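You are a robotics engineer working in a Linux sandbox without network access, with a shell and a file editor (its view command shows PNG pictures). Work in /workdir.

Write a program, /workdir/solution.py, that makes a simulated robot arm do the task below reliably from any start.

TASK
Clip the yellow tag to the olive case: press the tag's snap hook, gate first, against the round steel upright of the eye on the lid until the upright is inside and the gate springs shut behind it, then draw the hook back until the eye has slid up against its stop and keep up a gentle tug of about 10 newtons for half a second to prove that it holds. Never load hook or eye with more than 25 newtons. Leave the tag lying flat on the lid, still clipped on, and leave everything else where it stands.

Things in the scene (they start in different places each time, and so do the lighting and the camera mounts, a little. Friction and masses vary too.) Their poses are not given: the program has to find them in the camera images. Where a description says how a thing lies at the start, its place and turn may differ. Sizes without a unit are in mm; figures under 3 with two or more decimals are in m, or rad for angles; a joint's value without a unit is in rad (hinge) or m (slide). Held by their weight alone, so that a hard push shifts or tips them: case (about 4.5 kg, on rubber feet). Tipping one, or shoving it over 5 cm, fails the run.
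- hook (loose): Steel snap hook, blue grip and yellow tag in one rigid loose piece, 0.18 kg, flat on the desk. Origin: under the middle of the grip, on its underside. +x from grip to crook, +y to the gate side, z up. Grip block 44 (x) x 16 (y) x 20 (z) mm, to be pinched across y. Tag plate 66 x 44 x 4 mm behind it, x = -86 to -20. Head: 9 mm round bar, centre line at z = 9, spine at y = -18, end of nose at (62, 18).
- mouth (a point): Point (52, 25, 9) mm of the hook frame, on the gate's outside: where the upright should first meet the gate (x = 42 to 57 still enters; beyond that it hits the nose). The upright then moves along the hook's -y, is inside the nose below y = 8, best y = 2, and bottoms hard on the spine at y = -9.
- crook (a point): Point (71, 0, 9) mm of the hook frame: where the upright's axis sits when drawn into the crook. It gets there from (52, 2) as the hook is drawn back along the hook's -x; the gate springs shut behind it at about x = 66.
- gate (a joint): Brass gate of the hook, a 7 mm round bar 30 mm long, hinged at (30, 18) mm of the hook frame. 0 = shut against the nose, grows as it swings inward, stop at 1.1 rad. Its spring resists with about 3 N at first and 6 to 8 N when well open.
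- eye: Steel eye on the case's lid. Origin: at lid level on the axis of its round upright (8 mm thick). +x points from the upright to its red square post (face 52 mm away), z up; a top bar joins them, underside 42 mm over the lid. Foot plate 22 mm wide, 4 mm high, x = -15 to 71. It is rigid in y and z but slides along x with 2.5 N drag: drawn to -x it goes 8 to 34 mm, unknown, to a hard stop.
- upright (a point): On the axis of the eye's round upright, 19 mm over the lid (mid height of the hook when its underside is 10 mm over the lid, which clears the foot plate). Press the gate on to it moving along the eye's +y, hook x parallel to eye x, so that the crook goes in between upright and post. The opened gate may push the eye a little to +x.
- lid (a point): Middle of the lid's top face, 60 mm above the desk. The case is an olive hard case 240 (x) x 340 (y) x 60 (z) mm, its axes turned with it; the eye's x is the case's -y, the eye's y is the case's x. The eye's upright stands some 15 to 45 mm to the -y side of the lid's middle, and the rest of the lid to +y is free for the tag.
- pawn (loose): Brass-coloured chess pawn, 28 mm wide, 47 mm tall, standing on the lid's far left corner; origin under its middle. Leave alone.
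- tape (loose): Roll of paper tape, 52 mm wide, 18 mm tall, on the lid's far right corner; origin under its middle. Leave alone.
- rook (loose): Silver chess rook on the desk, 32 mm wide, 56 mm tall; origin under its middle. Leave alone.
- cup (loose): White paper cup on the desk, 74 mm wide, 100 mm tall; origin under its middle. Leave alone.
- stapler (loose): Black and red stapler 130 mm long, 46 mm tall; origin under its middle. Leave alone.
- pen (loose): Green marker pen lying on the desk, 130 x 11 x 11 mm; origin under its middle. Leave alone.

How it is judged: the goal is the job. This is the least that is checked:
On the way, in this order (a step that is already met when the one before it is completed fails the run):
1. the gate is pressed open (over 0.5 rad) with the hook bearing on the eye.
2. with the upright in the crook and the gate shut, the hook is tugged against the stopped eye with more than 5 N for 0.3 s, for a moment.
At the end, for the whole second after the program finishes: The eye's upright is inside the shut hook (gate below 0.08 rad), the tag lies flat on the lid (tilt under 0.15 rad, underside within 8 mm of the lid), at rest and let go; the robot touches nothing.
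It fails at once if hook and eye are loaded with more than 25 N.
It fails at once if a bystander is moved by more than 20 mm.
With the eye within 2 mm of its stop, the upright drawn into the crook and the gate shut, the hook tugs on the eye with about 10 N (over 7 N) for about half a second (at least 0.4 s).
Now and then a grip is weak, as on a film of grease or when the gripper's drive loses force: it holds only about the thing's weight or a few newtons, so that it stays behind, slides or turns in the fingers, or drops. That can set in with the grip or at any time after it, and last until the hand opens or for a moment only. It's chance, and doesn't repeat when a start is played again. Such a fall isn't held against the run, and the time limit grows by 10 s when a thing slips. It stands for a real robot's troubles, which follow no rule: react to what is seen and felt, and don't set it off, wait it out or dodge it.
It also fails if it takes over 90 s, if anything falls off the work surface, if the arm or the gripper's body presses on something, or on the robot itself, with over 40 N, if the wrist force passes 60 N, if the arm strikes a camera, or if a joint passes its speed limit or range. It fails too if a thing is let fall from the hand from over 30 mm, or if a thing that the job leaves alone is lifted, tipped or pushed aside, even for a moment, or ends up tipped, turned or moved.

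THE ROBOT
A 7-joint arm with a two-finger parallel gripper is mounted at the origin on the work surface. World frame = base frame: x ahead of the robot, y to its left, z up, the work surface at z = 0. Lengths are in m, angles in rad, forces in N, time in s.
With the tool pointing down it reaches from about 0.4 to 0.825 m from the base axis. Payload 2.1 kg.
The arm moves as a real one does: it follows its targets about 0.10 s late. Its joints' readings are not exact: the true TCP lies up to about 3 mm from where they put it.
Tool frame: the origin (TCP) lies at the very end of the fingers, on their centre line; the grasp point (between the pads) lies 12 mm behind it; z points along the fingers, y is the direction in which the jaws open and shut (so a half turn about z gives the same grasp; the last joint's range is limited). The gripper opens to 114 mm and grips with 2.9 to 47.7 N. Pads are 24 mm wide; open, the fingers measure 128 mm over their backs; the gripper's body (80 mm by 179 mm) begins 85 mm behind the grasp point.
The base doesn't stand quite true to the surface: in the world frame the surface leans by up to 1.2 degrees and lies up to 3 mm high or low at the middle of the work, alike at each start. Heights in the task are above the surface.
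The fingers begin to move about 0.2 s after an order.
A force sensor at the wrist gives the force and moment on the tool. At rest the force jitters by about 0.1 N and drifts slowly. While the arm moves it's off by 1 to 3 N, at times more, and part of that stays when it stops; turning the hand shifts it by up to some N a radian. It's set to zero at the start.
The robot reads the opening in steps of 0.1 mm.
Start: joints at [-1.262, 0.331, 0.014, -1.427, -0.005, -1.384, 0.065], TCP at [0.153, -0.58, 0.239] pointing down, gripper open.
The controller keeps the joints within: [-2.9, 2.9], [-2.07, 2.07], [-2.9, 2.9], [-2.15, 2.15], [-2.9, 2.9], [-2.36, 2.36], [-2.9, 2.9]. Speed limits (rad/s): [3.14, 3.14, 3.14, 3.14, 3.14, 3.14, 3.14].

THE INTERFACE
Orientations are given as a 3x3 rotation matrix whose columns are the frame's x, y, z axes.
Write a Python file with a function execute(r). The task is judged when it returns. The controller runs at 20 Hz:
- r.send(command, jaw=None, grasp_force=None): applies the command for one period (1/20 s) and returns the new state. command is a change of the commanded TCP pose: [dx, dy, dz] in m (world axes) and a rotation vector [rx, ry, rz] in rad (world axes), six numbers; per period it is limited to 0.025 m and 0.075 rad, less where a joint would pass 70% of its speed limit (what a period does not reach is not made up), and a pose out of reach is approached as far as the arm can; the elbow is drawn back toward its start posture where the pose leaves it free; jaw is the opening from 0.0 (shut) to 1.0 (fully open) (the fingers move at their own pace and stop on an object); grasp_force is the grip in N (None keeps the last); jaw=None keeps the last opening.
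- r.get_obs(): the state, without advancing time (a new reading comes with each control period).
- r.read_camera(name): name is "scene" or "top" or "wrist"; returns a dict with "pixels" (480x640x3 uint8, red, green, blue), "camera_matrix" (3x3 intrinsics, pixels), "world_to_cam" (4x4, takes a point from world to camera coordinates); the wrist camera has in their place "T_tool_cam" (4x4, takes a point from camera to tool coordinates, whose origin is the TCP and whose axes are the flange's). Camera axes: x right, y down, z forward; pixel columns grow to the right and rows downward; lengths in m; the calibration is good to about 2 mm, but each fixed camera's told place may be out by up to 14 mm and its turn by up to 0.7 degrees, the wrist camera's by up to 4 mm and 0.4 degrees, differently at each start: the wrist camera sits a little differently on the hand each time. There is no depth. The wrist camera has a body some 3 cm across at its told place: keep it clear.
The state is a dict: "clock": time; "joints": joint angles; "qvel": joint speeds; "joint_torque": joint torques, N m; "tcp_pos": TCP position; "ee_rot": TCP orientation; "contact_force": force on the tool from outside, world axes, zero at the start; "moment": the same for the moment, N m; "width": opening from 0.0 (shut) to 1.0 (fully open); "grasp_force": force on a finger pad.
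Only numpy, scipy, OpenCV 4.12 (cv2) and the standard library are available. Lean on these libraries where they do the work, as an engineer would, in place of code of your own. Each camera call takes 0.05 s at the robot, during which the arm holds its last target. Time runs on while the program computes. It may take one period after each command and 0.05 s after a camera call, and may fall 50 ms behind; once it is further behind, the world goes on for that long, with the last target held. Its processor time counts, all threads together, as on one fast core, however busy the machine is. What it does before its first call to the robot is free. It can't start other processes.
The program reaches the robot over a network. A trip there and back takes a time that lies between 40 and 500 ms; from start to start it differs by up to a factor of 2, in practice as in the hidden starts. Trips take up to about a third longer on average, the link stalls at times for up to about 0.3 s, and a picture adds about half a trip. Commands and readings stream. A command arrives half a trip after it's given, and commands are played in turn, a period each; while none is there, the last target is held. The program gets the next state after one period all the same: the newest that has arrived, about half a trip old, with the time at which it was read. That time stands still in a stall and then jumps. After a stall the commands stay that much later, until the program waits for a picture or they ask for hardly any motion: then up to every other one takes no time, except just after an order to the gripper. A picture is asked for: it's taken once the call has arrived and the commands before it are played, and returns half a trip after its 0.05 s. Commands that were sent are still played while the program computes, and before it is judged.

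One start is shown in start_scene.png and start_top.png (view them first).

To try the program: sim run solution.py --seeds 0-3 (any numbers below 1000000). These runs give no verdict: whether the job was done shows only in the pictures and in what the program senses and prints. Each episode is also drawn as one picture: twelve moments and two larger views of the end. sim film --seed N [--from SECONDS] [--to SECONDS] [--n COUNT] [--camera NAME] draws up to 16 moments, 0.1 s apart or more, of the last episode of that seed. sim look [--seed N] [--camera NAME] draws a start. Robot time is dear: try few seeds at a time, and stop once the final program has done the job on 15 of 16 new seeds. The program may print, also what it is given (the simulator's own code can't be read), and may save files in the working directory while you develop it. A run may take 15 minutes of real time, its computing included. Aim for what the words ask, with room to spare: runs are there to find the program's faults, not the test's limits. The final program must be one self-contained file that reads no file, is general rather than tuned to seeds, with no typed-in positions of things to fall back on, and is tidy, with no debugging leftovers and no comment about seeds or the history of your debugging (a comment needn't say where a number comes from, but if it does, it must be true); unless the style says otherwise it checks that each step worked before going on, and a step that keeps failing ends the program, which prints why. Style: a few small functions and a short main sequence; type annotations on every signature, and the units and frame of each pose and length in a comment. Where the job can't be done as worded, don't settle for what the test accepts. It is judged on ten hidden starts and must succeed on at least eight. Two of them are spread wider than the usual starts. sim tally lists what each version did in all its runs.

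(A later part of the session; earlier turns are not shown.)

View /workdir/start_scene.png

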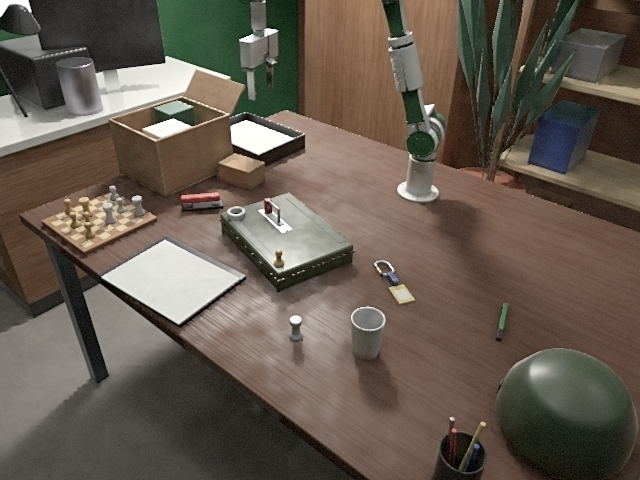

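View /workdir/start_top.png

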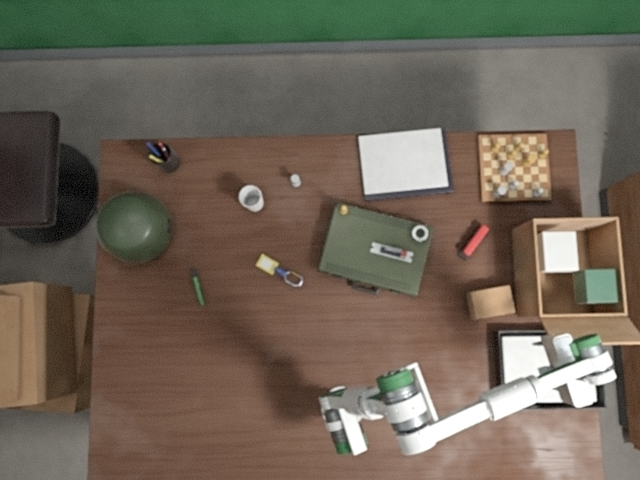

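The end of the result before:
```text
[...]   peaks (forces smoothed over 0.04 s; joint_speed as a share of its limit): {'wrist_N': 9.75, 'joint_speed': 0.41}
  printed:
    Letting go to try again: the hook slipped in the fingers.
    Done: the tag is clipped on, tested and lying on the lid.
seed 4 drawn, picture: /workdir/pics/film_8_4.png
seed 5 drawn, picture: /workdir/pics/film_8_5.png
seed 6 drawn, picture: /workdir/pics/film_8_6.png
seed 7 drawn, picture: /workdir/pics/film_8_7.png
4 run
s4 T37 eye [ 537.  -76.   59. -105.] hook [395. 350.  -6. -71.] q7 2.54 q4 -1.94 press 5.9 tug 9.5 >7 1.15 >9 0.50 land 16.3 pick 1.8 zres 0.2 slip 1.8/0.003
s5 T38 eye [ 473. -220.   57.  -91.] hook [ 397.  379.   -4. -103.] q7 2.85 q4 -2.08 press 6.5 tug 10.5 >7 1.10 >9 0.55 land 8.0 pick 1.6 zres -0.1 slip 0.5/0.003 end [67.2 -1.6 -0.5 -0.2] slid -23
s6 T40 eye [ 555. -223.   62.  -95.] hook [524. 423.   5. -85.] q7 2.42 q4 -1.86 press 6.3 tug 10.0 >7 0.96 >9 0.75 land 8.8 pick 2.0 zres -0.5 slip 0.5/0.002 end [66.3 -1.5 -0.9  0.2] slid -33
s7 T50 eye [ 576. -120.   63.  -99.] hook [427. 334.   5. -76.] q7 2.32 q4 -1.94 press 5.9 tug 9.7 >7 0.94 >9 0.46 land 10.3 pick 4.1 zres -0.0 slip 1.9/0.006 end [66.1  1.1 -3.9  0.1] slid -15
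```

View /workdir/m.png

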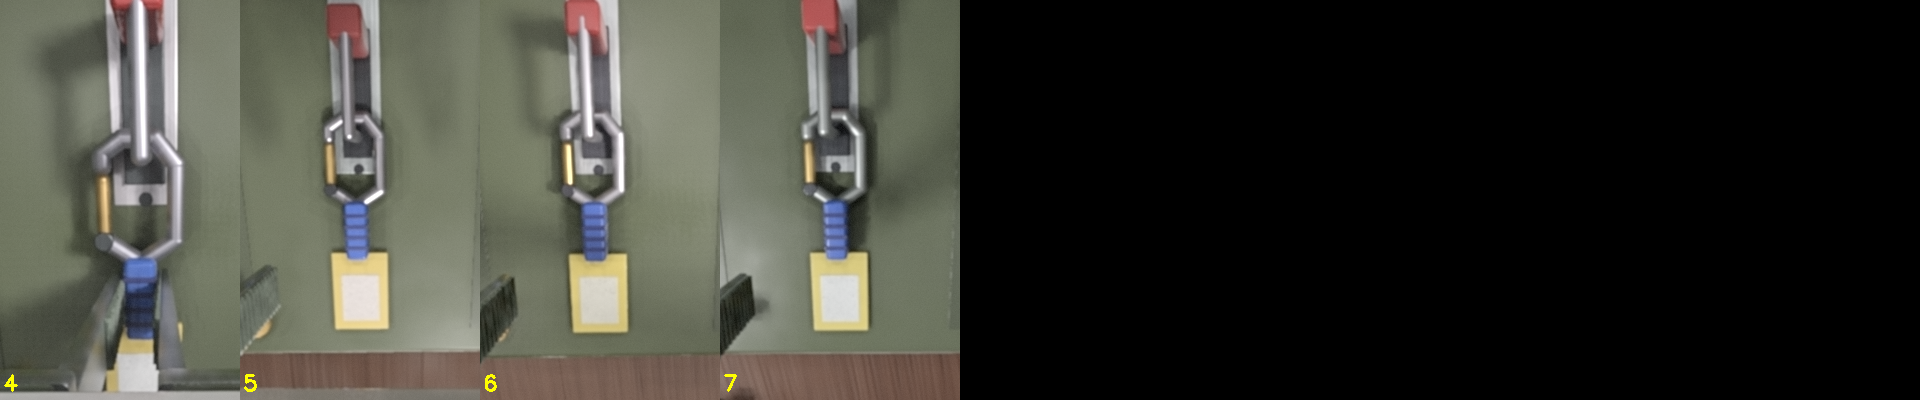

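```bash
cd /workdir; python3 an.py "fits(4);trace(4,['tug','put_down'],3);fits(7);sheet(4,5);a=cv2.imread('m.png');sheet(7,ids=range(5,13));cv2.imwrite('m.png',cv2.resize(np.hstack([a,cv2.imread('m.png')]),None,fx=.56,fy=.56,interpolation=cv2.INTER_AREA))
np.set_printoptions(precision=3)
for s in (4,5,6,7):
  for d in load(s)[1][3:7]: o=d['obs'];print(s,o['joints'],S.twist(tool(o)),o['moment'],o['width']*114)
"
```

View /workdir/m.png

```text
 2   8.4 find_eye                     [ 537.2  -76.5   59.2    0.     0.  -105.2] d [ 1.2  1.4 -0.8  0.   0.  -0.2] [0.91, 0.88]
 4  13.6 find_hook                    [394.9 349.8  -6.    0.7   1.  -70.8] d [ 0.9  1.9 -6.   0.7  1.  -0.8] [0.9, 1.0, 0.97]
 4  13.6 find_hook                    [394.7 349.8  -5.5   0.    0.  -70.9] d [ 0.  -0.2  0.5  0.   0.  -0.1] [0.9, 1.0, 1.0]
 5  17.5 attempt/pick_up              [394.8 348.6  -5.5   0.    0.  -70.6] d [ 1.1 -0.3  0.   0.   0.   0.3] [0.11, 0.69, 0.9]
 6  18.5 attempt/pick_up/check_grasp  [394.9 349.2   4.6   0.    0.  -70.5] d [-0.   0.   0.   0.   0.   0.1] [0.1, 0.69, 0.9]
 7  20.9 attempt/carry/check_grasp    [ 380.8  297.5   81.1   -0.     0.  -105.3] d [ 0.1 -0.1 -0.   0.   0.  -0.1] [0.1, 0.71, 0.88]
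 8  24.7 attempt/clip/check_grasp     [ 507.   -16.6   69.    -0.    -0.  -105.1] d [-0.   0.3  0.   0.   0.   0.1] [0.08, 0.63, 0.9]
 8  24.7 attempt/clip/track_eye       [ 536.5  -75.2   59.2    0.     0.  -105.2] d [ 1. -1.  0.  0.  0.  0.] [0.67, 0.67]
 9  28.9 attempt/clip/check_grasp     [ 549.   -26.1   68.1   -0.1   -0.  -105.3] d [-0.9  0.3 -0.   0.   0.  -0.1] [0.07, 0.63, 0.88]
 9  28.9 attempt/clip/track_eye       [ 535.9  -81.6   59.2    0.     0.  -105.2] d [0.4 1.  0.  0.  0.  0. ] [0.81, 0.75]
10  33.6 attempt/tug/check_grasp      [ 562.    14.9   67.5   -0.2   -0.4 -104.8] d [ 1.8  0.1 -0.   0.   0.  -0.2] [0.08, 0.65, 0.9]
29.12 c [-2.   0.4  0. ] p [-51.4  -2.2  13.9] F [-0.3  0.1 -1.8] w 15.8 g 45 attempt/tug/bring/move/step
29.27 c [-6.3  1.3  0. ] p [-52.3  -2.5  13.8] F [-0.2 -0.  -1.7] w 15.8 g 45 attempt/tug/bring/move/step
29.42 c [-9.4  2.   0. ] p [-54.8  -3.   14. ] F [-0.2 -0.  -2. ] w 15.8 g 45 attempt/tug/bring/move/step
29.57 c [-10.8   2.    0. ] p [-59.4  -0.8  14.9] F [-0.2 -0.1 -2.2] w 15.8 g 45 attempt/tug/push/step
29.72 c [-14.3   2.    0. ] p [-61.1  -0.5  14.5] F [ 0.2  0.1 -1.9] w 15.8 g 45 attempt/tug/push/step
29.87 c [-17.8   2.    0. ] p [-64.7  -0.3  14.2] F [-0.3  0.2 -1.3] w 15.8 g 45 attempt/tug/push/step
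30.02 c [-21.   2.   0.] p [-64.9  -2.   14.1] F [ 1.5 -0.3 -1.6] w 15.8 g 45 attempt/tug/push/step
30.17 c [-23.7   2.    0. ] p [-65.5  -1.   14.2] F [ 2.1 -0.6 -1.8] w 15.8 g 45 attempt/tug/push/step
30.32 c [-26.2   2.    0. ] p [-69.8  -0.4  14.2] F [ 2.4 -0.6 -1.5] w 15.8 g 45 attempt/tug/push/step
30.47 c [-28.9   2.    0. ] p [-75.2  -0.3  14.1] F [ 2.3 -0.  -1.7] w 15.8 g 45 attempt/tug/push/step
30.62 c [-31.4   2.    0. ] p [-79.1  -0.3  14.1] F [ 2.5 -0.4 -1.2] w 15.8 g 45 attempt/tug/push/step
30.77 c [-34.   2.   0.] p [-82.3  -0.2  14.1] F [ 2.6  0.  -1.2] w 15.8 g 45 attempt/tug/push/step
30.92 c [-36.6   2.    0. ] p [-85.1  -0.2  14. ] F [ 2.7 -0.6 -1.8] w 15.8 g 45 attempt/tug/push/step
31.07 c [-39.1   2.    0. ] p [-87.6  -0.1  14. ] F [ 2.5 -0.6 -1.8] w 15.8 g 45 attempt/tug/push/step
31.22 c [-41.6   2.    0. ] p [-90.   -0.2  14. ] F [ 2.5 -0.1 -1.4] w 15.8 g 45 attempt/tug/push/step
31.37 c [-44.2   2.    0. ] p [-92.5  -0.2  14. ] F [ 2.7 -0.6 -1.7] w 15.8 g 45 attempt/tug/push/step
31.52 c [-46.7   2.    0. ] p [-94.8  -0.2  14. ] F [ 3.4 -0.5 -1.7] w 15.8 g 45 attempt/tug/push/step
31.67 c [-48.8   2.    0. ] p [-96.3  -0.1  13.9] F [ 3.1 -0.5 -1.8] w 15.8 g 45 attempt/tug/push/step
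31.82 c [-50.9   2.    0. ] p [-97.4  -0.2  13.8] F [ 5.6 -0.  -2.4] w 15.8 g 45 attempt/tug/push/step
31.97 c [-52.1   2.    0. ] p [-97.4  -0.2  13.7] F [ 7.2 -0.1 -2.5] w 15.8 g 45 attempt/tug/push/step
32.12 c [-53.   2.   0.] p [-97.5  -0.2  13.5] F [ 7.6 -0.3 -2.8] w 15.8 g 45 attempt/tug/push/step
32.27 c [-53.7   2.    0. ] p [-97.5  -0.2  13.5] F [ 8.1 -0.1 -2.8] w 15.8 g 45 attempt/tug/push/step
32.42 c [-54.1   2.    0. ] p [-97.5  -0.2  13.4] F [ 8.7 -0.3 -2.8] w 15.8 g 45 attempt/tug/push/step
32.57 c [-54.5   2.    0. ] p [-97.5  -0.1  13.4] F [ 8.8 -0.5 -2.8] w 15.8 g 45 attempt/tug/push/step
32.72 c [-54.8   2.    0. ] p [-97.5  -0.1  13.4] F [ 8.8 -0.1 -3. ] w 15.8 g 45 attempt/tug/push/step
32.87 c [-50.6   2.   -0.2] p [-97.5  -0.1  13.4] F [ 9.2 -0.4 -2.9] w 15.8 g 45 attempt/tug/move/step
33.02 c [-43.    2.   -0.7] p [-97.5  -0.1  13.4] F [ 8.3 -0.6 -3. ] w 15.8 g 45 attempt/tug/move/step
33.17 c [-41.    2.   -0.8] p [-97.2   0.3  13.4] F [ 3.5 -1.  -1.9] w 15.8 g 45 attempt/tug/check_grasp/look/rest/step
33.32 c [-41.    2.   -0.8] p [-97.    0.8  13.4] F [ 1.8  0.  -1.7] w 15.8 g 45 attempt/tug/check_grasp/look/rest/step
33.65 c [-41.    2.   -0.8] p [-97.   -0.5  12.5] F [ 0.8  0.4 -1.8] w 15.8 g 45 put_down/rest/step
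33.80 c [-41.    2.   -0.8] p [-96.8  -1.   12.7] F [-0.2 -0.2 -1.7] w 15.8 g 45 put_down/rest/step
33.95 c [-41.    2.   -0.8] p [-96.    1.7  13.1] F [-0.3  1.1 -1.9] w 15.8 g 45 put_down/rest/step
34.10 c [-41.    2.   -0.8] p [-93.8   0.2  13.1] F [-0.2  0.1 -2.2] w 15.8 g 45 put_down/rest/step
34.25 c [-41.    2.   -0.8] p [-93.1   0.3  13.2] F [-0.3 -0.4 -1.8] w 15.8 g 45 put_down/rest/step
34.40 c [-41.    2.   -0.8] p [-92.7   0.2  13.3] F [-0.3  0.2 -1.9] w 15.8 g 45 put_down/rise/move/step
34.55 c [-41.    2.   -1.1] p [-92.5   0.   13.2] F [-0.3 -0.1 -1.8] w 15.8 g 45 put_down/push/step
34.70 c [-41.   2.  -2.] p [-92.2  -0.2  13.1] F [-0.1  0.1 -1.7] w 15.8 g 45 put_down/push/step
34.85 c [-41.   2.  -3.] p [-92.   -0.3  12.7] F [-0.3  0.3 -2.1] w 15.8 g 45 put_down/push/step
35.00 c [-41.   2.  -4.] p [-92.   -0.   12.4] F [-0.3  0.3 -2. ] w 15.8 g 45 put_down/push/step
35.15 c [-41.    2.   -4.9] p [-92.    0.2  12. ] F [-0.3 -0.2 -1.9] w 15.8 g 45 put_down/push/step
35.30 c [-41.    2.   -5.9] p [-91.9   0.1  10.4] F [-0.2  0.1 -1.8] w 15.8 g 45 put_down/push/step
35.45 c [-41.    2.   -6.9] p [-91.7  -0.    8.9] F [-0.2 -0.2 -1.7] w 15.8 g 45 put_down/push/step
35.60 c [-41.    2.   -7.8] p [-92.   -0.1   7.6] F [-0.2  0.1 -1.9] w 15.8 g 45 put_down/push/step
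35.75 c [-41.    2.   -8.7] p [-92.2  -0.2   6.5] F [-0.4 -0.  -1.7] w 15.8 g 45 put_down/push/step
35.90 c [-41.    2.   -9.6] p [-92.3  -0.2   5.5] F [-0.3 -0.  -1.4] w 15.8 g 45 put_down/push/step
36.05 c [-41.    2.  -10.5] p [-92.3  -0.1   4.8] F [-0.1 -0.4 -0.4] w 15.8 g 45 put_down/push/step
36.20 c [-41.    2.  -10.9] p [-92.3  -0.2   4.6] F [-0.2 -0.6  2.1] w 15.8 g 45 put_down/push/step
36.35 c [-41.    2.  -10.9] p [-92.3  -0.2   4.5] F [-0.1 -0.6  4.7] w 15.8 g 45 put_down/jaw/step
36.50 c [-41.    2.  -10.9] p [-92.2  -0.2   4.4] F [-0.3 -0.3  4.3] w 16.1 g 16 put_down/jaw/step
36.65 c [-41.    2.  -10.9] p [-92.2  -1.1   2.4] F [-0.9 -0.1  2. ] w 31.6 g 1 put_down/jaw/step
36.80 c [-41.    2.  -10.9] p [-92.3  -6.9   2.5] F [  0.9 -10.   13.8] w 44.0 g 7 put_down/jaw/step
36.95 c [-41.    2.  -10.9] p [-92.2  -7.2   2.5] F [  0.9 -10.7  14.7] w 44.8 g 7 put_down/jaw/step
37.10 c [-41.    2.  -10.1] p [-92.3  -7.3   2.5] F [  0.9 -10.4  14.2] w 44.8 g 7 put_down/rise/move/step
 2   7.4 find_eye                     [ 575.9 -119.6   63.2    0.     0.   -99.1] d [-0.7  0.2  3.2  0.   0.   0.9] [0.93, 1.0]
 4  12.3 find_hook                    [427.2 334.4   5.1   1.3  -0.  -76. ] d [ 1.6  0.5  5.1  1.3 -0.  -1. ] [0.91, 1.0, 0.97]
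 4  12.3 find_hook                    [427.  334.3   5.1   0.    0.  -76.2] d [-0.  -0.2  0.   0.   0.  -0.2] [0.91, 1.0, 1.0]
 5  16.2 attempt/pick_up              [426.6 334.8   5.1   0.    0.  -75.9] d [-0.5 -0.3  0.   0.   0.   0.3] [0.19, 0.56, 0.9]
 6  17.1 attempt/pick_up/check_grasp  [427.7 335.7  15.3   0.2   0.1 -75.8] d [-0. -0.  0. -0.  0.  0.] [0.19, 0.56, 0.9]
 7  19.6 attempt/carry/check_grasp    [411.3 231.   85.3   0.    0.  -99. ] d [ 0.2  0.1 -0.   0.   0.   0. ] [0.22, 0.56, 0.56]
 8  23.3 attempt/clip/check_grasp     [538.9 -64.8  73.2   0.    0.  -99. ] d [ 1.9 -0.   0.   0.   0.   0. ] [0.26, 0.62, 0.77]
10  29.3 find_hook                    [540.7 -60.3  60.2   1.2   1.7 -98.8] d [1.  0.9 0.2 1.2 1.7 1.2] [0.91, 1.0, 1.0]
10  29.3 find_hook                    [540.4 -60.5  61.4   0.    0.  -99. ] d [ 0.2 -0.2  1.2  0.   0.  -0.2] [0.9, 1.0, 1.0]
10  29.3 track_eye                    [ 575.1 -118.    63.2    0.     0.   -99.1] d [ 0.5 -1.   0.   0.   0.   0. ] [0.55, 0.84]
11  33.0 attempt/pick_up              [541.4 -61.5  61.4   0.    0.  -98.8] d [0.9 1.1 0.  0.  0.  0.1] [0.21, 0.8, 0.9]
12  34.1 attempt/pick_up/check_grasp  [542.1 -61.6  71.4   0.2   0.  -98.4] d [ 0.  -0.3 -0.   0.   0.   0.4] [0.19, 0.76, 0.88]
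13  35.4 attempt/clip/check_grasp     [538.5 -61.3  73.2   0.    0.  -99. ] d [ 0. -0. -0.  0.  0.  0.] [0.21, 0.76, 0.9]
13  35.4 attempt/clip/track_eye       [ 575.8 -118.8   63.2    0.     0.   -99.1] d [0.7 0.8 0.  0.  0.  0. ] [0.67, 0.67]
14  39.3 attempt/clip/check_grasp     [584.  -70.   73.7   0.2   0.  -99.2] d [-0.  -0.   0.   0.   0.  -0.1] [0.21, 0.7, 0.9]
14  39.3 attempt/clip/track_eye       [ 574.9 -124.3   63.2    0.     0.   -99.1] d [-0.4 -0.   0.   0.   0.   0. ] [0.76, 0.72]
15  43.2 attempt/tug/check_grasp      [589.5 -33.6  72.7  -0.   -0.3 -99.1] d [ 0.1  0.   0.   0.   0.  -0.1] [0.21, 0.7, 0.88]
15  43.2 attempt/tug/track_eye        [ 579.3 -103.1   63.2    0.     0.   -99.1] d [0.4 1.1 0.  0.  0.  0. ] [0.82, 0.43]
17  49.8 find_hook                    [589.8 -39.2  67.1   0.4  -0.3 -99.2] d [ 3.2 -1.7  7.1  0.4 -0.3  0.8] [0.91, 1.0, 1.0]
17  49.8 find_hook                    [589.8 -39.2  67.    0.    0.  -99.2] d [ 0.  -0.1 -0.1  0.   0.  -0. ] [0.91, 1.0, 0.97]
17  49.8 track_eye                    [ 580.2 -104.6   63.2    0.     0.   -99.1] d [0. 3. 0. 0. 0. 0.] [0.71, 0.57]
4 [ 0.654  0.323  0.208 -1.703 -0.081 -1.128  2.023] 1.8877916686338372 [ 0.009 -0.011 -0.005] 113.97991897128765
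4 [ 0.807  0.213  0.077 -1.848 -0.026 -1.084  2.029] 1.9306052312411195 [ 0.012 -0.003  0.   ] 113.97991897128765
4 [ 0.813  0.428 -0.022 -1.893  0.012 -0.822  2.022] 1.9620314988085195 [ 0.004 -0.158 -0.015] 15.801761493746696
4 [ 0.819  0.414 -0.029 -1.884  0.016 -0.844  2.019] 1.9622198754460038 [ 0.017 -0.012  0.003] 15.801761493746696
5 [ 0.6    0.364  0.223 -1.645 -0.09  -1.15   2.768] 2.630479043353347 [ 0.008 -0.012 -0.01 ] 113.97991897128765
5 [ 0.81   0.321  0.094 -1.705 -0.034 -1.125  2.835] 2.7396308840415404 [ 0.006 -0.007 -0.009] 113.97991897128765
5 [ 0.83   0.455 -0.001 -1.839  0.    -0.849  2.623] 2.5558636452458323 [-0.02  -0.059 -0.025] 15.801761493746696
5 [ 0.837  0.442 -0.009 -1.83   0.005 -0.869  2.619] 2.555429320642613 [ 0.016 -0.015 -0.006] 15.801761493746696
6 [ 0.574  0.603  0.225 -1.278 -0.139 -1.281  2.375] 2.231977009343753 [ 0.009  0.003 -0.006] 113.97991897128765
6 [ 0.707  0.506  0.112 -1.434 -0.063 -1.212  2.4  ] 2.297083486818326 [-0.002 -0.007 -0.009] 113.97991897128765
6 [ 0.696  0.646  0.056 -1.488 -0.04  -1.009  2.253] 2.169501730383093 [ 0.015 -0.061 -0.   ] 15.672238858552053
6 [ 0.701  0.636  0.049 -1.48  -0.034 -1.027  2.248] 2.1691647421083013 [ 0.034  0.002 -0.003] 15.672238858552053
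7 [ 0.579  0.368  0.179 -1.638 -0.077 -1.147  2.264] 2.1364633993078286 [ 0.    -0.002 -0.009] 113.97991897128765
7 [ 0.709  0.266  0.1   -1.779 -0.036 -1.103  2.309] 2.206079496947348 [-0.006 -0.014 -0.007] 113.97991897128765
7 [ 0.731  0.433  0.002 -1.851 -0.001 -0.861  2.063] 1.9942387815748637 [-0.03   0.159 -0.017] 15.672238858552053
7 [ 0.739  0.42  -0.008 -1.842  0.004 -0.879  2.058] 1.9933659617185508 [ 0.022 -0.002  0.002] 15.672238858552053
```

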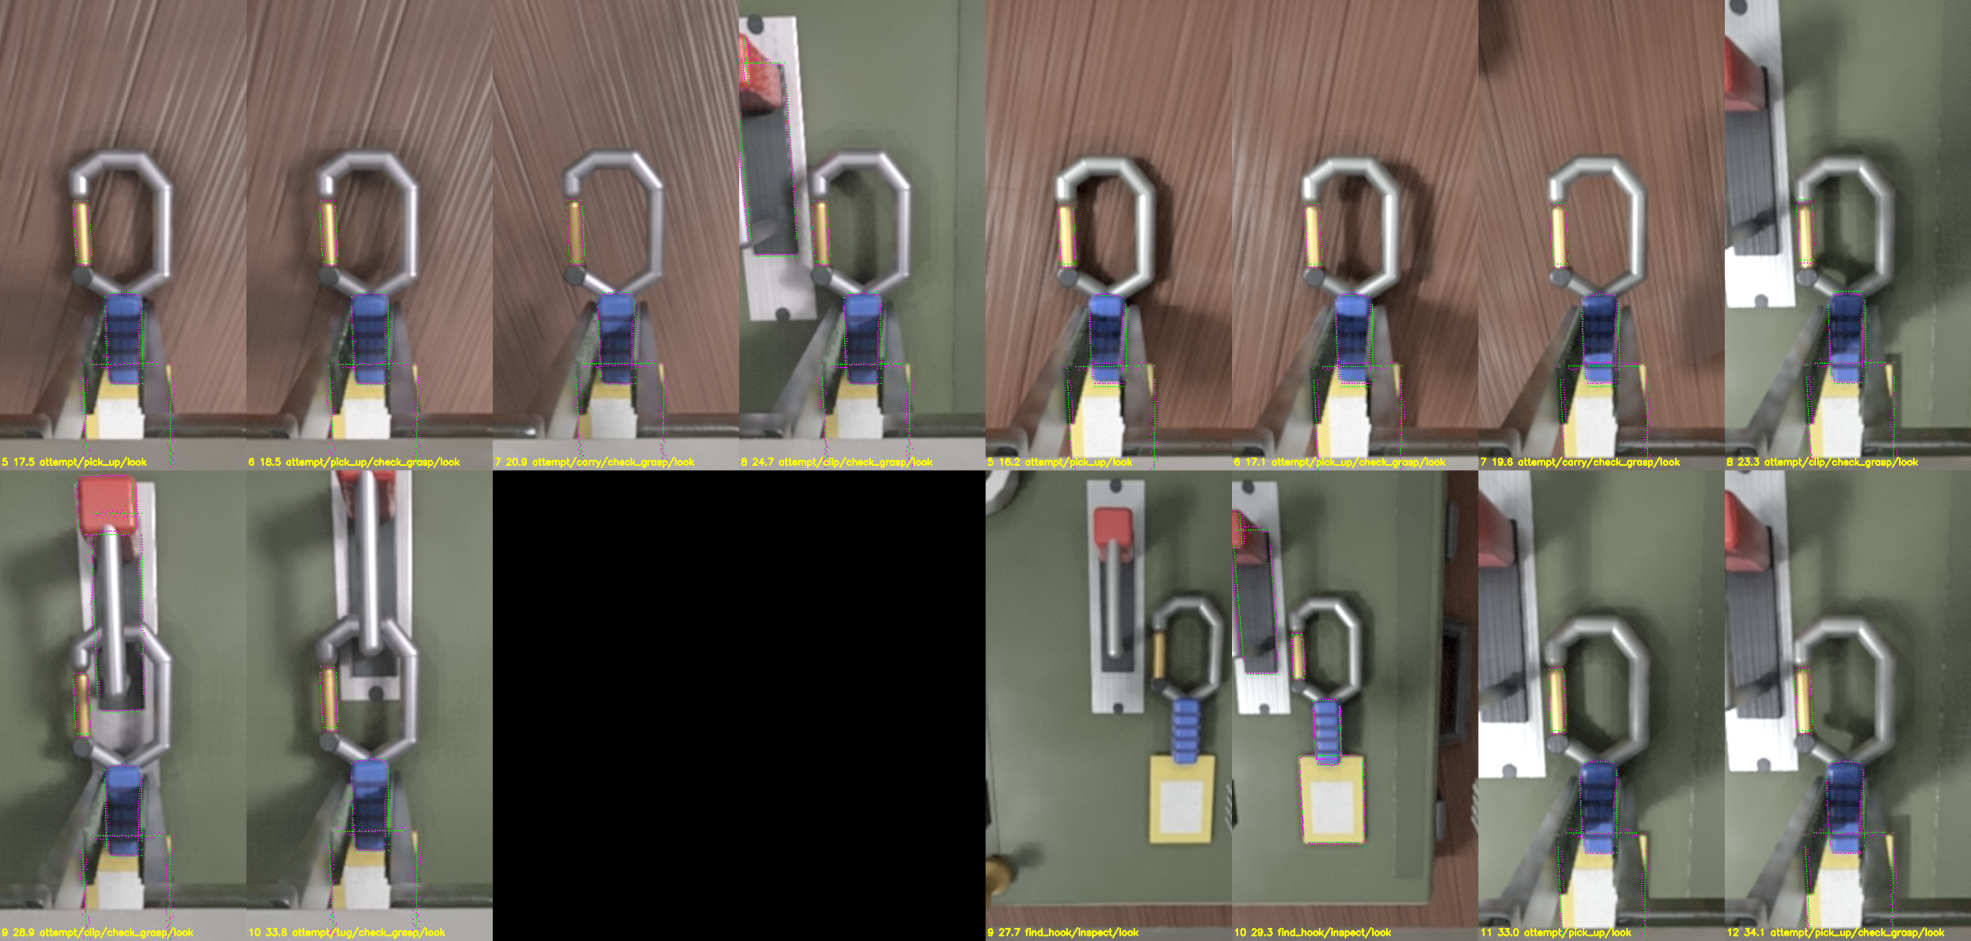

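```bash
cd /workdir; python3 an.py "
for s in (3,4,5,6,7):
  L,D,F=load(s)
  for i,n,parts,g,free,T,w in F:
    if n==2 and len(free)==4:
      P=[S.Part(*p) for p in parts]; A=[S.fit([mk(S,D[j])],P,T,S.LEVEL) for j in (i-1,i)]
      t=np.array([o['clock'] for _,o,_ in L]); mv=[(D[j]['obs']['tcp_pos']-L[np.searchsorted(t,D[j]['obs']['clock'])-1][1]['tcp_pos'])@T[:3,1]*1e3 for j in (i-1,i)]
      print(s,w,'two %.1f'%(T[2,3]*1e3),'single',sh(np.linalg.inv(T)@A[0])[:3],sh(np.linalg.inv(T)@A[1])[:3],'moved',np.array(mv))
  k=[o for _,o,w in L if 'put_down/jaw' in w][2]; print('   land tcp z %.1f'%(k['tcp_pos'][2]*1e3),'pick tcp z',[round(d['obs']['tcp_pos'][2]*1e3,1) for d in D if d['who'].endswith('pick_up/look')])
I=[]
for s,ids in ((4,(5,9,10)),(7,(5,7,8))):
  L,D,F=load(s)
  for i in ids: I.append(draw(S,D[i],[(S.HOOK,f[5]) for f in F if f[0]==i][:1],3)[380:1200,650:980])
cv2.imwrite('m.png',np.hstack(I))
"
```

View /workdir/m.png

```text
3 find_eye two 63.0 single [ 0.1 -0.4 -1.7] [-0.4  0.5 -2.4] moved [ 0.2 -0.1]
3 find_hook two 1.2 single [3.8 0.5 4. ] [ 0.8 -0.9  3.6] moved [1.2 0.5]
3 find_hook two 64.0 single [ 0.1  0.  -0.1] [ 0.1 -0.1  0.7] moved [-0.3  1.8]
   land tcp z 66.1 pick tcp z [np.float64(5.4)]
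4 find_eye two 59.2 single [ 0.4 -0.3 -1.7] [-1.   0.6 -1.2] moved [0.4 0.5]
4 find_hook two -5.5 single [1.2 0.5 3. ] [ 0.6 -0.8  3.6] moved [-0.1 -0.9]
   land tcp z 63.6 pick tcp z [np.float64(-1.3)]
5 find_eye two 57.4 single [ 0.1 -0.4 -1.8] [-0.1  0.2 -0.6] moved [1.  0.5]
5 find_hook two -2.8 single [1.6 0.8 4.3] [ 1.  -1.1  4.6] moved [-0.2 -2.1]
5 find_hook two 57.8 single [1.2 0.6 3.2] [ 1.1 -0.8  3.5] moved [ 0.  -0.5]
   land tcp z 64.5 pick tcp z [np.float64(1.5)]
6 find_eye two 62.5 single [-0.1  1.4 14.1] [-0.7  0.1 -0.3] moved [1.  1.3]
6 find_hook two 5.3 single [0.2 0.3 1.6] [ 1.  -0.7  2.1] moved [-2.1 -0.1]
6 find_hook two 63.4 single [1.5 0.6 3. ] [ 0.9 -1.   3.8] moved [-0.1  1.4]
   land tcp z 72.0 pick tcp z [np.float64(9.5)]
7 find_eye two 63.2 single [ 0.2 -0.1  1. ] [-0.3  0.2 -0.6] moved [0.2 1.3]
7 find_hook two 5.1 single [-0.1  0.3  1.1] [ 0.7 -0.  -0.5] moved [-0.1 -1.8]
7 find_hook two 61.4 single [1.4 0.7 3.6] [ 1.  -0.9  3.6] moved [-0.1 -0.8]
7 find_hook two 67.0 single [-0.6 -0.2 -1. ] [-0.   0.2 -0.9] moved [-0.1  2.2]
   land tcp z 72.7 pick tcp z [np.float64(9.3), np.float64(65.9)]
```

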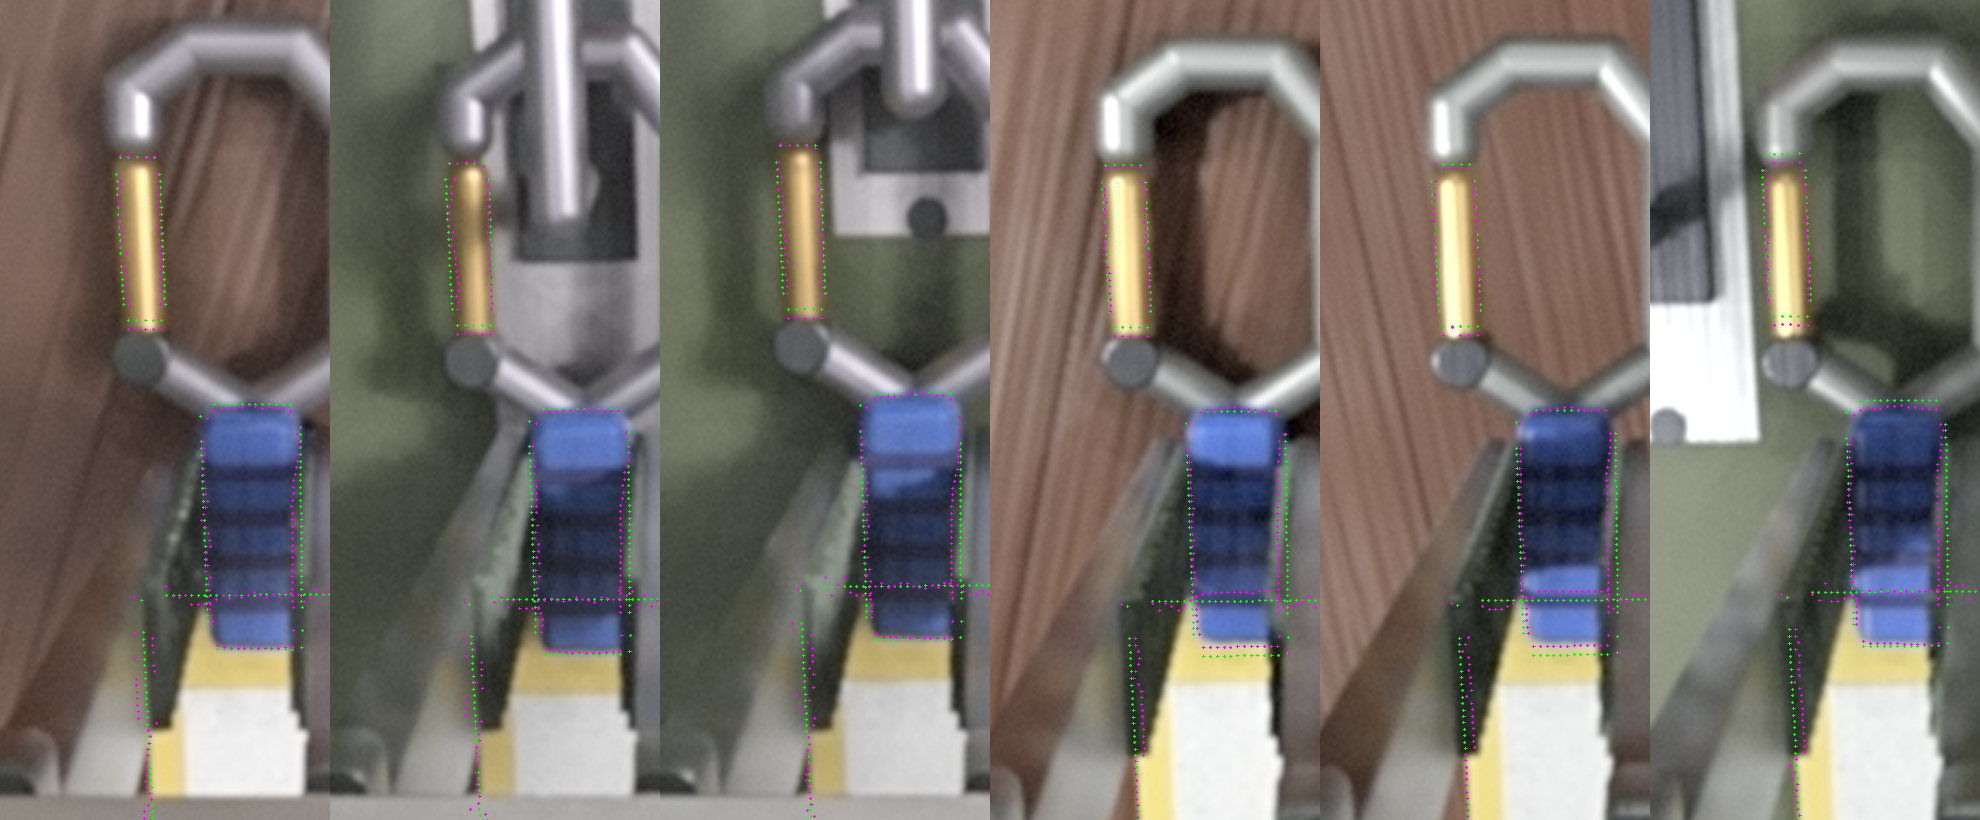

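```bash
cd /workdir; python3 an.py "trace(7,['pick_up/move','pick_up/jaw','put_down/push','put_down/jaw','tug/bring','put_down/rest'],3)" | cut -d' ' -f1- | sed 's/c \[[^]]*\]//' | awk '$1>14.5'; python3 an.py "trace(6,['put_down/push','put_down/jaw'],3);trace(7,['inspect/look'],1)" | sed 's/c \[[^]]*\]//' | head -70
```

```text
14.64  p [-424.1 -219.3  -37. ] F [-0.  -0.  -0.6] w 44.9 g 0 attempt/pick_up/move/step
14.79  p [-424.4 -219.1  -45.2] F [-0.2 -0.2 -0.1] w 44.9 g 0 attempt/pick_up/move/step
14.95  p [-424.8 -218.8  -51.4] F [ 0.   0.2 -0.3] w 44.9 g 0 attempt/pick_up/jaw
15.09  p [-425.  -218.7  -53.4] F [0.1 0.1 0.2] w 44.9 g 0 attempt/pick_up/jaw/step
15.22  p [-424.9 -218.8  -53.6] F [-0.   0.4 -0.2] w 44.4 g 0 attempt/pick_up/jaw/step
15.39  p [-424.6 -219.1  -53.8] F [0.1 0.4 0.1] w 24.9 g 0 attempt/pick_up/jaw/step
15.55  p [-424.1 -219.6  -53.9] F [-0.   0.1  1.2] w 15.7 g 45 attempt/pick_up/jaw/step
23.31  p [-49.4 -46.   14.3] F [ 0.1  0.2 -1.9] w 15.7 g 45 put_down/rest/step
23.46  p [-49.5 -46.   14.3] F [ 0.1  0.2 -2.1] w 15.7 g 45 put_down/rest/step
23.76  p [-49.5 -46.   14.3] F [-0.1  0.2 -2.1] w 15.7 g 45 put_down/push/step
23.91  p [-49.5 -46.   14.2] F [ 0.4  0.1 -2.1] w 15.7 g 45 put_down/push/step
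24.06  p [-49.5 -46.   13.4] F [ 0.1  0.2 -2.1] w 15.7 g 45 put_down/push/step
24.21  p [-49.5 -46.   12.6] F [-0.   0.2 -2. ] w 15.7 g 45 put_down/push/step
24.36  p [-49.5 -45.9  11.8] F [ 0.2  0.3 -1.8] w 15.7 g 45 put_down/push/step
24.51  p [-49.5 -45.9  11.1] F [ 0.2 -0.1 -2. ] w 15.7 g 45 put_down/push/step
24.66  p [-49.5 -45.8  10.4] F [ 0.3  0.2 -1.8] w 15.7 g 45 put_down/push/step
24.81  p [-49.5 -45.8   9.8] F [ 0.1  0.1 -1.4] w 15.7 g 45 put_down/push/step
24.96  p [-49.4 -45.8   9.5] F [0.3 0.1 1.5] w 15.7 g 45 put_down/push/step
25.12  p [-49.4 -45.8   9.5] F [ 0.  -0.1  5.2] w 15.7 g 45 put_down/jaw/step
25.26  p [-49.4 -45.8   9.4] F [-0.  -0.9  8.1] w 15.7 g 45 put_down/jaw/step
25.41  p [-49.4 -45.3   7.4] F [0.4 0.1 0.1] w 29.3 g 0 put_down/jaw/step
25.56  p [-49.5 -45.5   7.2] F [-0.   0.3  0.2] w 43.8 g 0 put_down/jaw/step
25.71  p [-49.4 -45.8   7. ] F [0.2 0.1 0.3] w 44.9 g 0 put_down/jaw/step
29.70  p [-70.1 -69.9  86.9] F [-0.   0.1 -0.2] w 114.0 g 0 attempt/pick_up/move/step
29.85  p [-70.1 -70.3  86.9] F [ 0.1 -0.1 -0.3] w 114.0 g 0 attempt/pick_up/move/step
30.00  p [-66.4 -62.8  87.6] F [0.1 0.3 0.2] w 99.3 g 0 attempt/pick_up/move/step
30.15  p [-57.9 -50.   88.2] F [ 0.1  0.3 -0.4] w 79.3 g 0 attempt/pick_up/move/step
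30.30  p [-51.8 -44.7  87.9] F [0.2 0.6 0.4] w 58.9 g 0 attempt/pick_up/move/step
30.45  p [-51.7 -42.8  82. ] F [0.  0.2 0.8] w 45.9 g 0 attempt/pick_up/move/step
30.60  p [-52.2 -42.7  62.6] F [ 0.   0.4 -0.2] w 45.1 g 0 attempt/pick_up/move/step
30.75  p [-52.8 -43.9  41.6] F [ 0.3 -0.7 -0.2] w 44.9 g 0 attempt/pick_up/move/step
31.20  p [-53.2 -44.2  28.3] F [ 0.2 -0.  -0. ] w 44.9 g 0 attempt/pick_up/move/step
31.35  p [-53.2 -44.1  27. ] F [0.2 0.3 0.1] w 44.9 g 0 attempt/pick_up/move/step
31.51  p [-53.1 -44.2  20.6] F [ 0.1  0.2 -0. ] w 44.9 g 0 attempt/pick_up/move/step
31.66  p [-53.  -44.4  12.2] F [ 0.1 -0.   0. ] w 44.9 g 0 attempt/pick_up/move/step
31.80  p [-53.  -44.5   5.6] F [-0.   0.1 -0.3] w 44.9 g 0 attempt/pick_up/jaw
31.95  p [-53.  -44.5   2.9] F [-0.   0.1 -0.2] w 44.9 g 0 attempt/pick_up/jaw/step
32.10  p [-53.  -44.3   2.8] F [ 0.2  0.2 -0. ] w 42.7 g 0 attempt/pick_up/jaw/step
32.25  p [-53.1 -44.3   2.8] F [0.1 0.3 0. ] w 24.9 g 0 attempt/pick_up/jaw/step
32.40  p [-53.  -45.2   2.8] F [ 0.1 -0.2  0.6] w 15.8 g 45 attempt/pick_up/jaw/step
39.43  p [-51.3  -2.6  14.7] F [ 0.2  0.2 -2. ] w 15.8 g 45 attempt/tug/bring/move/step
39.58  p [-51.3  -3.   14.6] F [ 0.2 -0.3 -1.9] w 15.8 g 45 attempt/tug/bring/move/step
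39.73  p [-52.9  -3.2  14.6] F [ 0.4  0.  -1.8] w 15.8 g 45 attempt/tug/bring/move/step
39.88  p [-57.7  -3.5  14.4] F [ 0.3 -0.3 -1.9] w 15.8 g 45 attempt/tug/bring/move/step
43.36  p [-88.2  -2.1  14. ] F [ 1.3  0.1 -1.9] w 15.8 g 45 attempt/tug/bring/move/step
43.64  p [-87.2  -0.5  14.1] F [ 0.2  0.3 -3.1] w 15.8 g 45 attempt/tug/bring/move/step
43.79  p [-85.7  -1.4  14.2] F [-0.3  0.2 -1.5] w 15.8 g 45 attempt/tug/bring/move/step
43.94  p [-84.9  -0.8  14.1] F [ 0.1  0.5 -2.3] w 15.8 g 45 attempt/tug/bring/move/step
44.09  p [-83.8  -1.2  12.7] F [ 0.1  0.1 -2.1] w 15.8 g 45 attempt/tug/bring/move/step
44.24  p [-83.1  -1.3  10.1] F [ 0.1  0.1 -2.4] w 15.8 g 45 attempt/tug/bring/move/step
44.39  p [-83.   -1.2   8.3] F [ 0.3  0.4 -1.9] w 15.8 g 45 put_down/rest/step
44.55  p [-83.7  -1.2   7.7] F [ 0.2  0.4 -1.7] w 15.8 g 45 put_down/rest/step
44.85  p [-84.1  -1.2   7.6] F [ 0.2  0.2 -2. ] w 15.8 g 45 put_down/push/step
44.99  p [-84.1  -1.1   7.3] F [ 0.3  0.1 -2.1] w 15.8 g 45 put_down/push/step
45.14  p [-84.   -1.3   6.4] F [ 0.4 -0.  -2. ] w 15.8 g 45 put_down/push/step
45.30  p [-84.1  -1.3   5.5] F [ 0.1  0.3 -2.3] w 15.8 g 45 put_down/push/step
45.44  p [-84.1  -1.2   4.7] F [ 0.6  0.  -1.8] w 15.8 g 45 put_down/push/step
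45.59  p [-84.1  -1.3   3.8] F [ 0.6  0.5 -2. ] w 15.8 g 45 put_down/push/step
45.74  p [-84.1  -1.3   3.6] F [-0.1  0.   0.9] w 15.8 g 45 put_down/push/step
45.89  p [-84.1  -1.3   3.6] F [-0.2  0.   3.6] w 15.8 g 45 put_down/jaw/step
46.05  p [-84.1  -1.3   3.5] F [-0.2 -0.8  6.1] w 15.8 g 45 put_down/jaw/step
46.19  p [-84.3  -0.5   1.6] F [-0.2  0.  -0.2] w 23.2 g 0 put_down/jaw/step
46.35  p [-84.2  -0.5   1.1] F [ 0.1 -0.  -0.4] w 42.2 g 0 put_down/jaw/step
46.49  p [-84.2  -0.5   1. ] F [ 0.2  0.1 -0. ] w 44.8 g 0 put_down/jaw/step
46.65  p [-84.2  -0.5   1. ] F [ 0.   0.3 -0.3] w 44.9 g 0 put_down/jaw/step
35.91  p [-98.5   2.6   9.6] F [-0.2  0.2  6.4] w 15.7 g 45 put_down/jaw/step
36.06  p [-98.5   2.6   9.5] F [-0.4  0.2  6.5] w 15.7 g 45 put_down/jaw/step
36.21  p [-98.7   2.7   8.6] F [-0.4  0.1 -0.2] w 19.4 g 0 put_down/jaw/step
36.36  p [-98.6   3.4   7.9] F [-0.3  0.1 -0.2] w 38.1 g 0 put_down/jaw/step
36.51  p [-98.7   2.8   7.3] F [-0.1  0.1 -0. ] w 44.7 g 0 put_down/jaw/step
36.66  p [-98.9   2.4   7. ] F [ 0.1  0.3 -0.3] w 44.9 g 0 put_down/jaw/step
5.04  p [-17.2  50.1 129.3] F [-0.5  0.2 -0.6] w 114.0 g 0 find_eye/inspect/look/rest/step
5.09  p [-19.   50.8 125.2] F [-1.4 -0.1 -0.4] w 114.0 g 0 find_eye/inspect/look/rest/step
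5.14  p [-18.7  51.1 122.7] F [-0.2  0.2 -0.5] w 114.0 g 0 find_eye/inspect/look/rest/step
5.19  p [-17.9  51.3 121.7] F [ 0.2  0.2 -0.4] w 114.0 g 0 find_eye/inspect/look/rest/step
5.25  p [-17.1  51.2 121.4] F [0.3 0.4 0.1] w 114.0 g 0 find_eye/inspect/look/rest/step
5.30  p [-16.5  51.  121.2] F [ 0.3  0.1 -0.2] w 114.0 g 0 find_eye/inspect/look/rest/step
5.34  p [-16.   50.8 121. ] F [ 0.4  0.3 -0.2] w 114.0 g 0 find_eye/inspect/look/rest/step
5.40  p [-15.4  50.5 120.8] F [ 0.   0.2 -0.1] w 114.0 g 0 find_eye/inspect/look/rest/step
5.44  p [-15.   50.2 120.6] F [-0.   0.2 -0.1] w 114.0 g 0 find_eye/inspect/look/rest/step
5.49  p [-14.5  49.9 120.3] F [-0.   0.1 -0.2] w 114.0 g 0 find_eye/inspect/look/rest/step
5.55  p [-14.1  49.6 120. ] F [ 0.1  0.  -0.2] w 114.0 g 0 find_eye/inspect/look/rest/step
5.59  p [-14.4  49.6 120. ] F [ 0.1  0.1 -0.8] w 114.0 g 0 find_eye/inspect/look/rest/step
5.64  p [-14.9  49.9 120.2] F [ 0.1  0.1 -0.5] w 114.0 g 0 find_eye/inspect/look/rest/step
5.70  p [-15.3  50.2 120.5] F [ 0.2  0.4 -0.5] w 114.0 g 0 find_eye/inspect/look/rest/step
5.75  p [-15.5  50.4 120.6] F [0.1 0.2 0.1] w 114.0 g 0 find_eye/inspect/look/rest/step
5.79  p [-15.6  50.6 120.8] F [ 0.1  0.  -0. ] w 114.0 g 0 find_eye/inspect/look/rest/step
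5.85  p [-15.8  50.7 120.9] F [ 0.2 -0.   0.1] w 114.0 g 0 find_eye/inspect/look/rest/step
5.89  p [-15.9  50.8 121. ] F [ 0.   0.  -0.1] w 114.0 g 0 find_eye/inspect/look/rest/step
5.94  p [-15.9  50.9 121.1] F [-0.   0.  -0.4] w 114.0 g 0 find_eye/inspect/look/rest/step
6.90  p [-17.  -10.7 121.3] F [ 0.2 -0.1 -0.3] w 114.0 g 0 find_eye/inspect/look/rest/step
6.95  p [-17.  -15.8 121.4] F [ 0.1 -1.3 -0.3] w 114.0 g 0 find_eye/inspect/look/rest/step
7.01  p [-17.2 -18.  121.5] F [ 0.1 -0.1 -0.4] w 114.0 g 0 find_eye/inspect/look/rest/step
7.06  p [-17.4 -18.8 121.4] F [ 0.1 -0.1  0.1] w 114.0 g 0 find_eye/inspect/look/rest/step
7.11  p [-17.5 -19.  121.3] F [ 0.2  0.2 -0.3] w 114.0 g 0 find_eye/inspect/look/rest/step
7.15  p [-17.5 -19.  121.2] F [ 0.4 -0.2 -0. ] w 114.0 g 0 find_eye/inspect/look/rest/step
9.49  p [-448.1 -180.    63.1] F [-0.1 -0.   0.1] w 114.0 g 0 find_hook/inspect/look/rest/step
9.54  p [-453.2 -181.7   62.4] F [-0.9 -0.1 -0.4] w 114.0 g 0 find_hook/inspect/look/rest/step
9.59  p [-455.9 -182.1   61.9] F [-1.  -0.3 -0.4] w 114.0 g 0 find_hook/inspect/look/rest/step
9.64  p [-456.5 -181.5   61.7] F [-0.6  0.   0.1] w 114.0 g 0 find_hook/inspect/look/rest/step
9.69  p [-456.1 -180.6   61.6] F [-0.2 -0.1  0. ] w 114.0 g 0 find_hook/inspect/look/rest/step
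9.74  p [-455.3 -179.6   61.5] F [ 0.  -0.2 -0.2] w 114.0 g 0 find_hook/inspect/look/rest/step
9.79  p [-454.2 -178.3   61.5] F [-0.2  0.  -0.4] w 114.0 g 0 find_hook/inspect/look/rest/step
9.85  p [-452.4 -176.5   61.4] F [-0.1  0.5 -0.2] w 114.0 g 0 find_hook/inspect/look/rest/step
9.90  p [-450.7 -175.4   61.4] F [ 0.7  1.1 -0.2] w 114.0 g 0 find_hook/inspect/look/rest/step
9.94  p [-450.9 -176.1   61.3] F [0.2 0.2 0. ] w 114.0 g 0 find_hook/inspect/look/rest/step
9.99  p [-451.9 -177.1   61.3] F [-0.2  0.2 -0.3] w 114.0 g 0 find_hook/inspect/look/rest/step
10.04  p [-453.  -177.6   61.3] F [-0.2  0.  -0.3] w 114.0 g 0 find_hook/inspect/look/rest/step
10.09  p [-454.  -177.8   61.3] F [ 0.2  0.2 -0.3] w 114.0 g 0 find_hook/inspect/look/rest/step
10.14  p [-454.7 -178.    61.3] F [-0.1 -0.2 -0.2] w 114.0 g 0 find_hook/inspect/look/rest/step
10.19  p [-455.  -178.3   61.3] F [ 0.  -0.  -0.1] w 114.0 g 0 find_hook/inspect/look/rest/step
10.24  p [-455.2 -178.5   61.3] F [-0.   0.2 -0.2] w 114.0 g 0 find_hook/inspect/look/rest/step
10.29  p [-455.4 -178.7   61.3] F [-0.4 -0.1 -0.4] w 114.0 g 0 find_hook/inspect/look/rest/step
10.34  p [-455.5 -178.8   61.3] F [ 0.  -0.1 -0.2] w 114.0 g 0 find_hook/inspect/look/rest/step
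10.39  p [-455.6 -178.9   61.3] F [ 0.1 -0.1 -0.2] w 114.0 g 0 find_hook/inspect/look/rest/step
11.34  p [-443.7 -243.2   61.4] F [-0.8 -0.7  0.2] w 114.0 g 0 find_hook/inspect/look/rest/step
11.37  p [-442.3 -245.4   61.5] F [-0.5 -0.6 -0.6] w 114.0 g 0 find_hook/inspect/look/rest/step
11.37  p [-442.3 -245.4   61.5] F [-0.5 -0.6 -0.6] w 114.0 g 0 find_hook/inspect/look/rest/step
11.37  p [-442.3 -245.4   61.5] F [-0.5 -0.6 -0.6] w 114.0 g 0 find_hook/inspect/look/rest/step
11.37  p [-442.3 -245.4   61.5] F [-0.5 -0.6 -0.6] w 114.0 g 0 find_hook/inspect/look/rest/step
11.37  p [-442.3 -245.4   61.5] F [-0.5 -0.6 -0.6] w 114.0 g 0 find_hook/inspect/look/rest/step
11.64  p [-438.  -246.7   61.3] F [-0.4  0.2  0.2] w 114.0 g 0 find_hook/inspect/look/rest/step
11.69  p [-437.4 -245.4   61.3] F [ 0.1  0.  -0.1] w 114.0 g 0 find_hook/inspect/look/rest/step
11.74  p [-437.  -244.6   61.3] F [ 0.4 -0.2 -0.4] w 114.0 g 0 find_hook/inspect/look/rest/step
11.79  p [-436.8 -244.2   61.4] F [ 0.2  0.5 -0.4] w 114.0 g 0 find_hook/inspect/look/rest/step
11.84  p [-436.9 -244.4   61.3] F [ 0.3  0.3 -0.3] w 114.0 g 0 find_hook/inspect/look/rest/step
27.26  p [-67.6  -5.7  87.3] F [ 0.2  0.7 -0. ] w 92.2 g 0 find_hook/inspect/look/rest/step
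27.31  p [-69.2  -2.6  87. ] F [-0.   0.6 -0.6] w 99.0 g 0 find_hook/inspect/look/rest/step
27.36  p [-70.2  -0.7  86.8] F [ 0.1 -0.  -0.4] w 105.7 g 0 find_hook/inspect/look/rest/step
27.41  p [-70.6   0.1  86.7] F [ 0.2  0.3 -0.1] w 111.0 g 0 find_hook/inspect/look/rest/step
27.46  p [-70.6   0.2  86.8] F [ 0.   0.5 -0.2] w 112.9 g 0 find_hook/inspect/look/rest/step
27.51  p [-70.4   0.2  86.8] F [-0.  -0.  -0.1] w 113.6 g 0 find_hook/inspect/look/rest/step
28.47  p [-70.2 -62.7  87.2] F [ 0.3 -0.5 -0.4] w 114.0 g 0 find_hook/inspect/look/rest/step
28.52  p [-70.2 -67.   87.2] F [-0.1 -0.4 -0.3] w 114.0 g 0 find_hook/inspect/look/rest/step
28.57  p [-70.5 -69.1  87.2] F [-0.3 -0.3 -0. ] w 114.0 g 0 find_hook/inspect/look/rest/step
```

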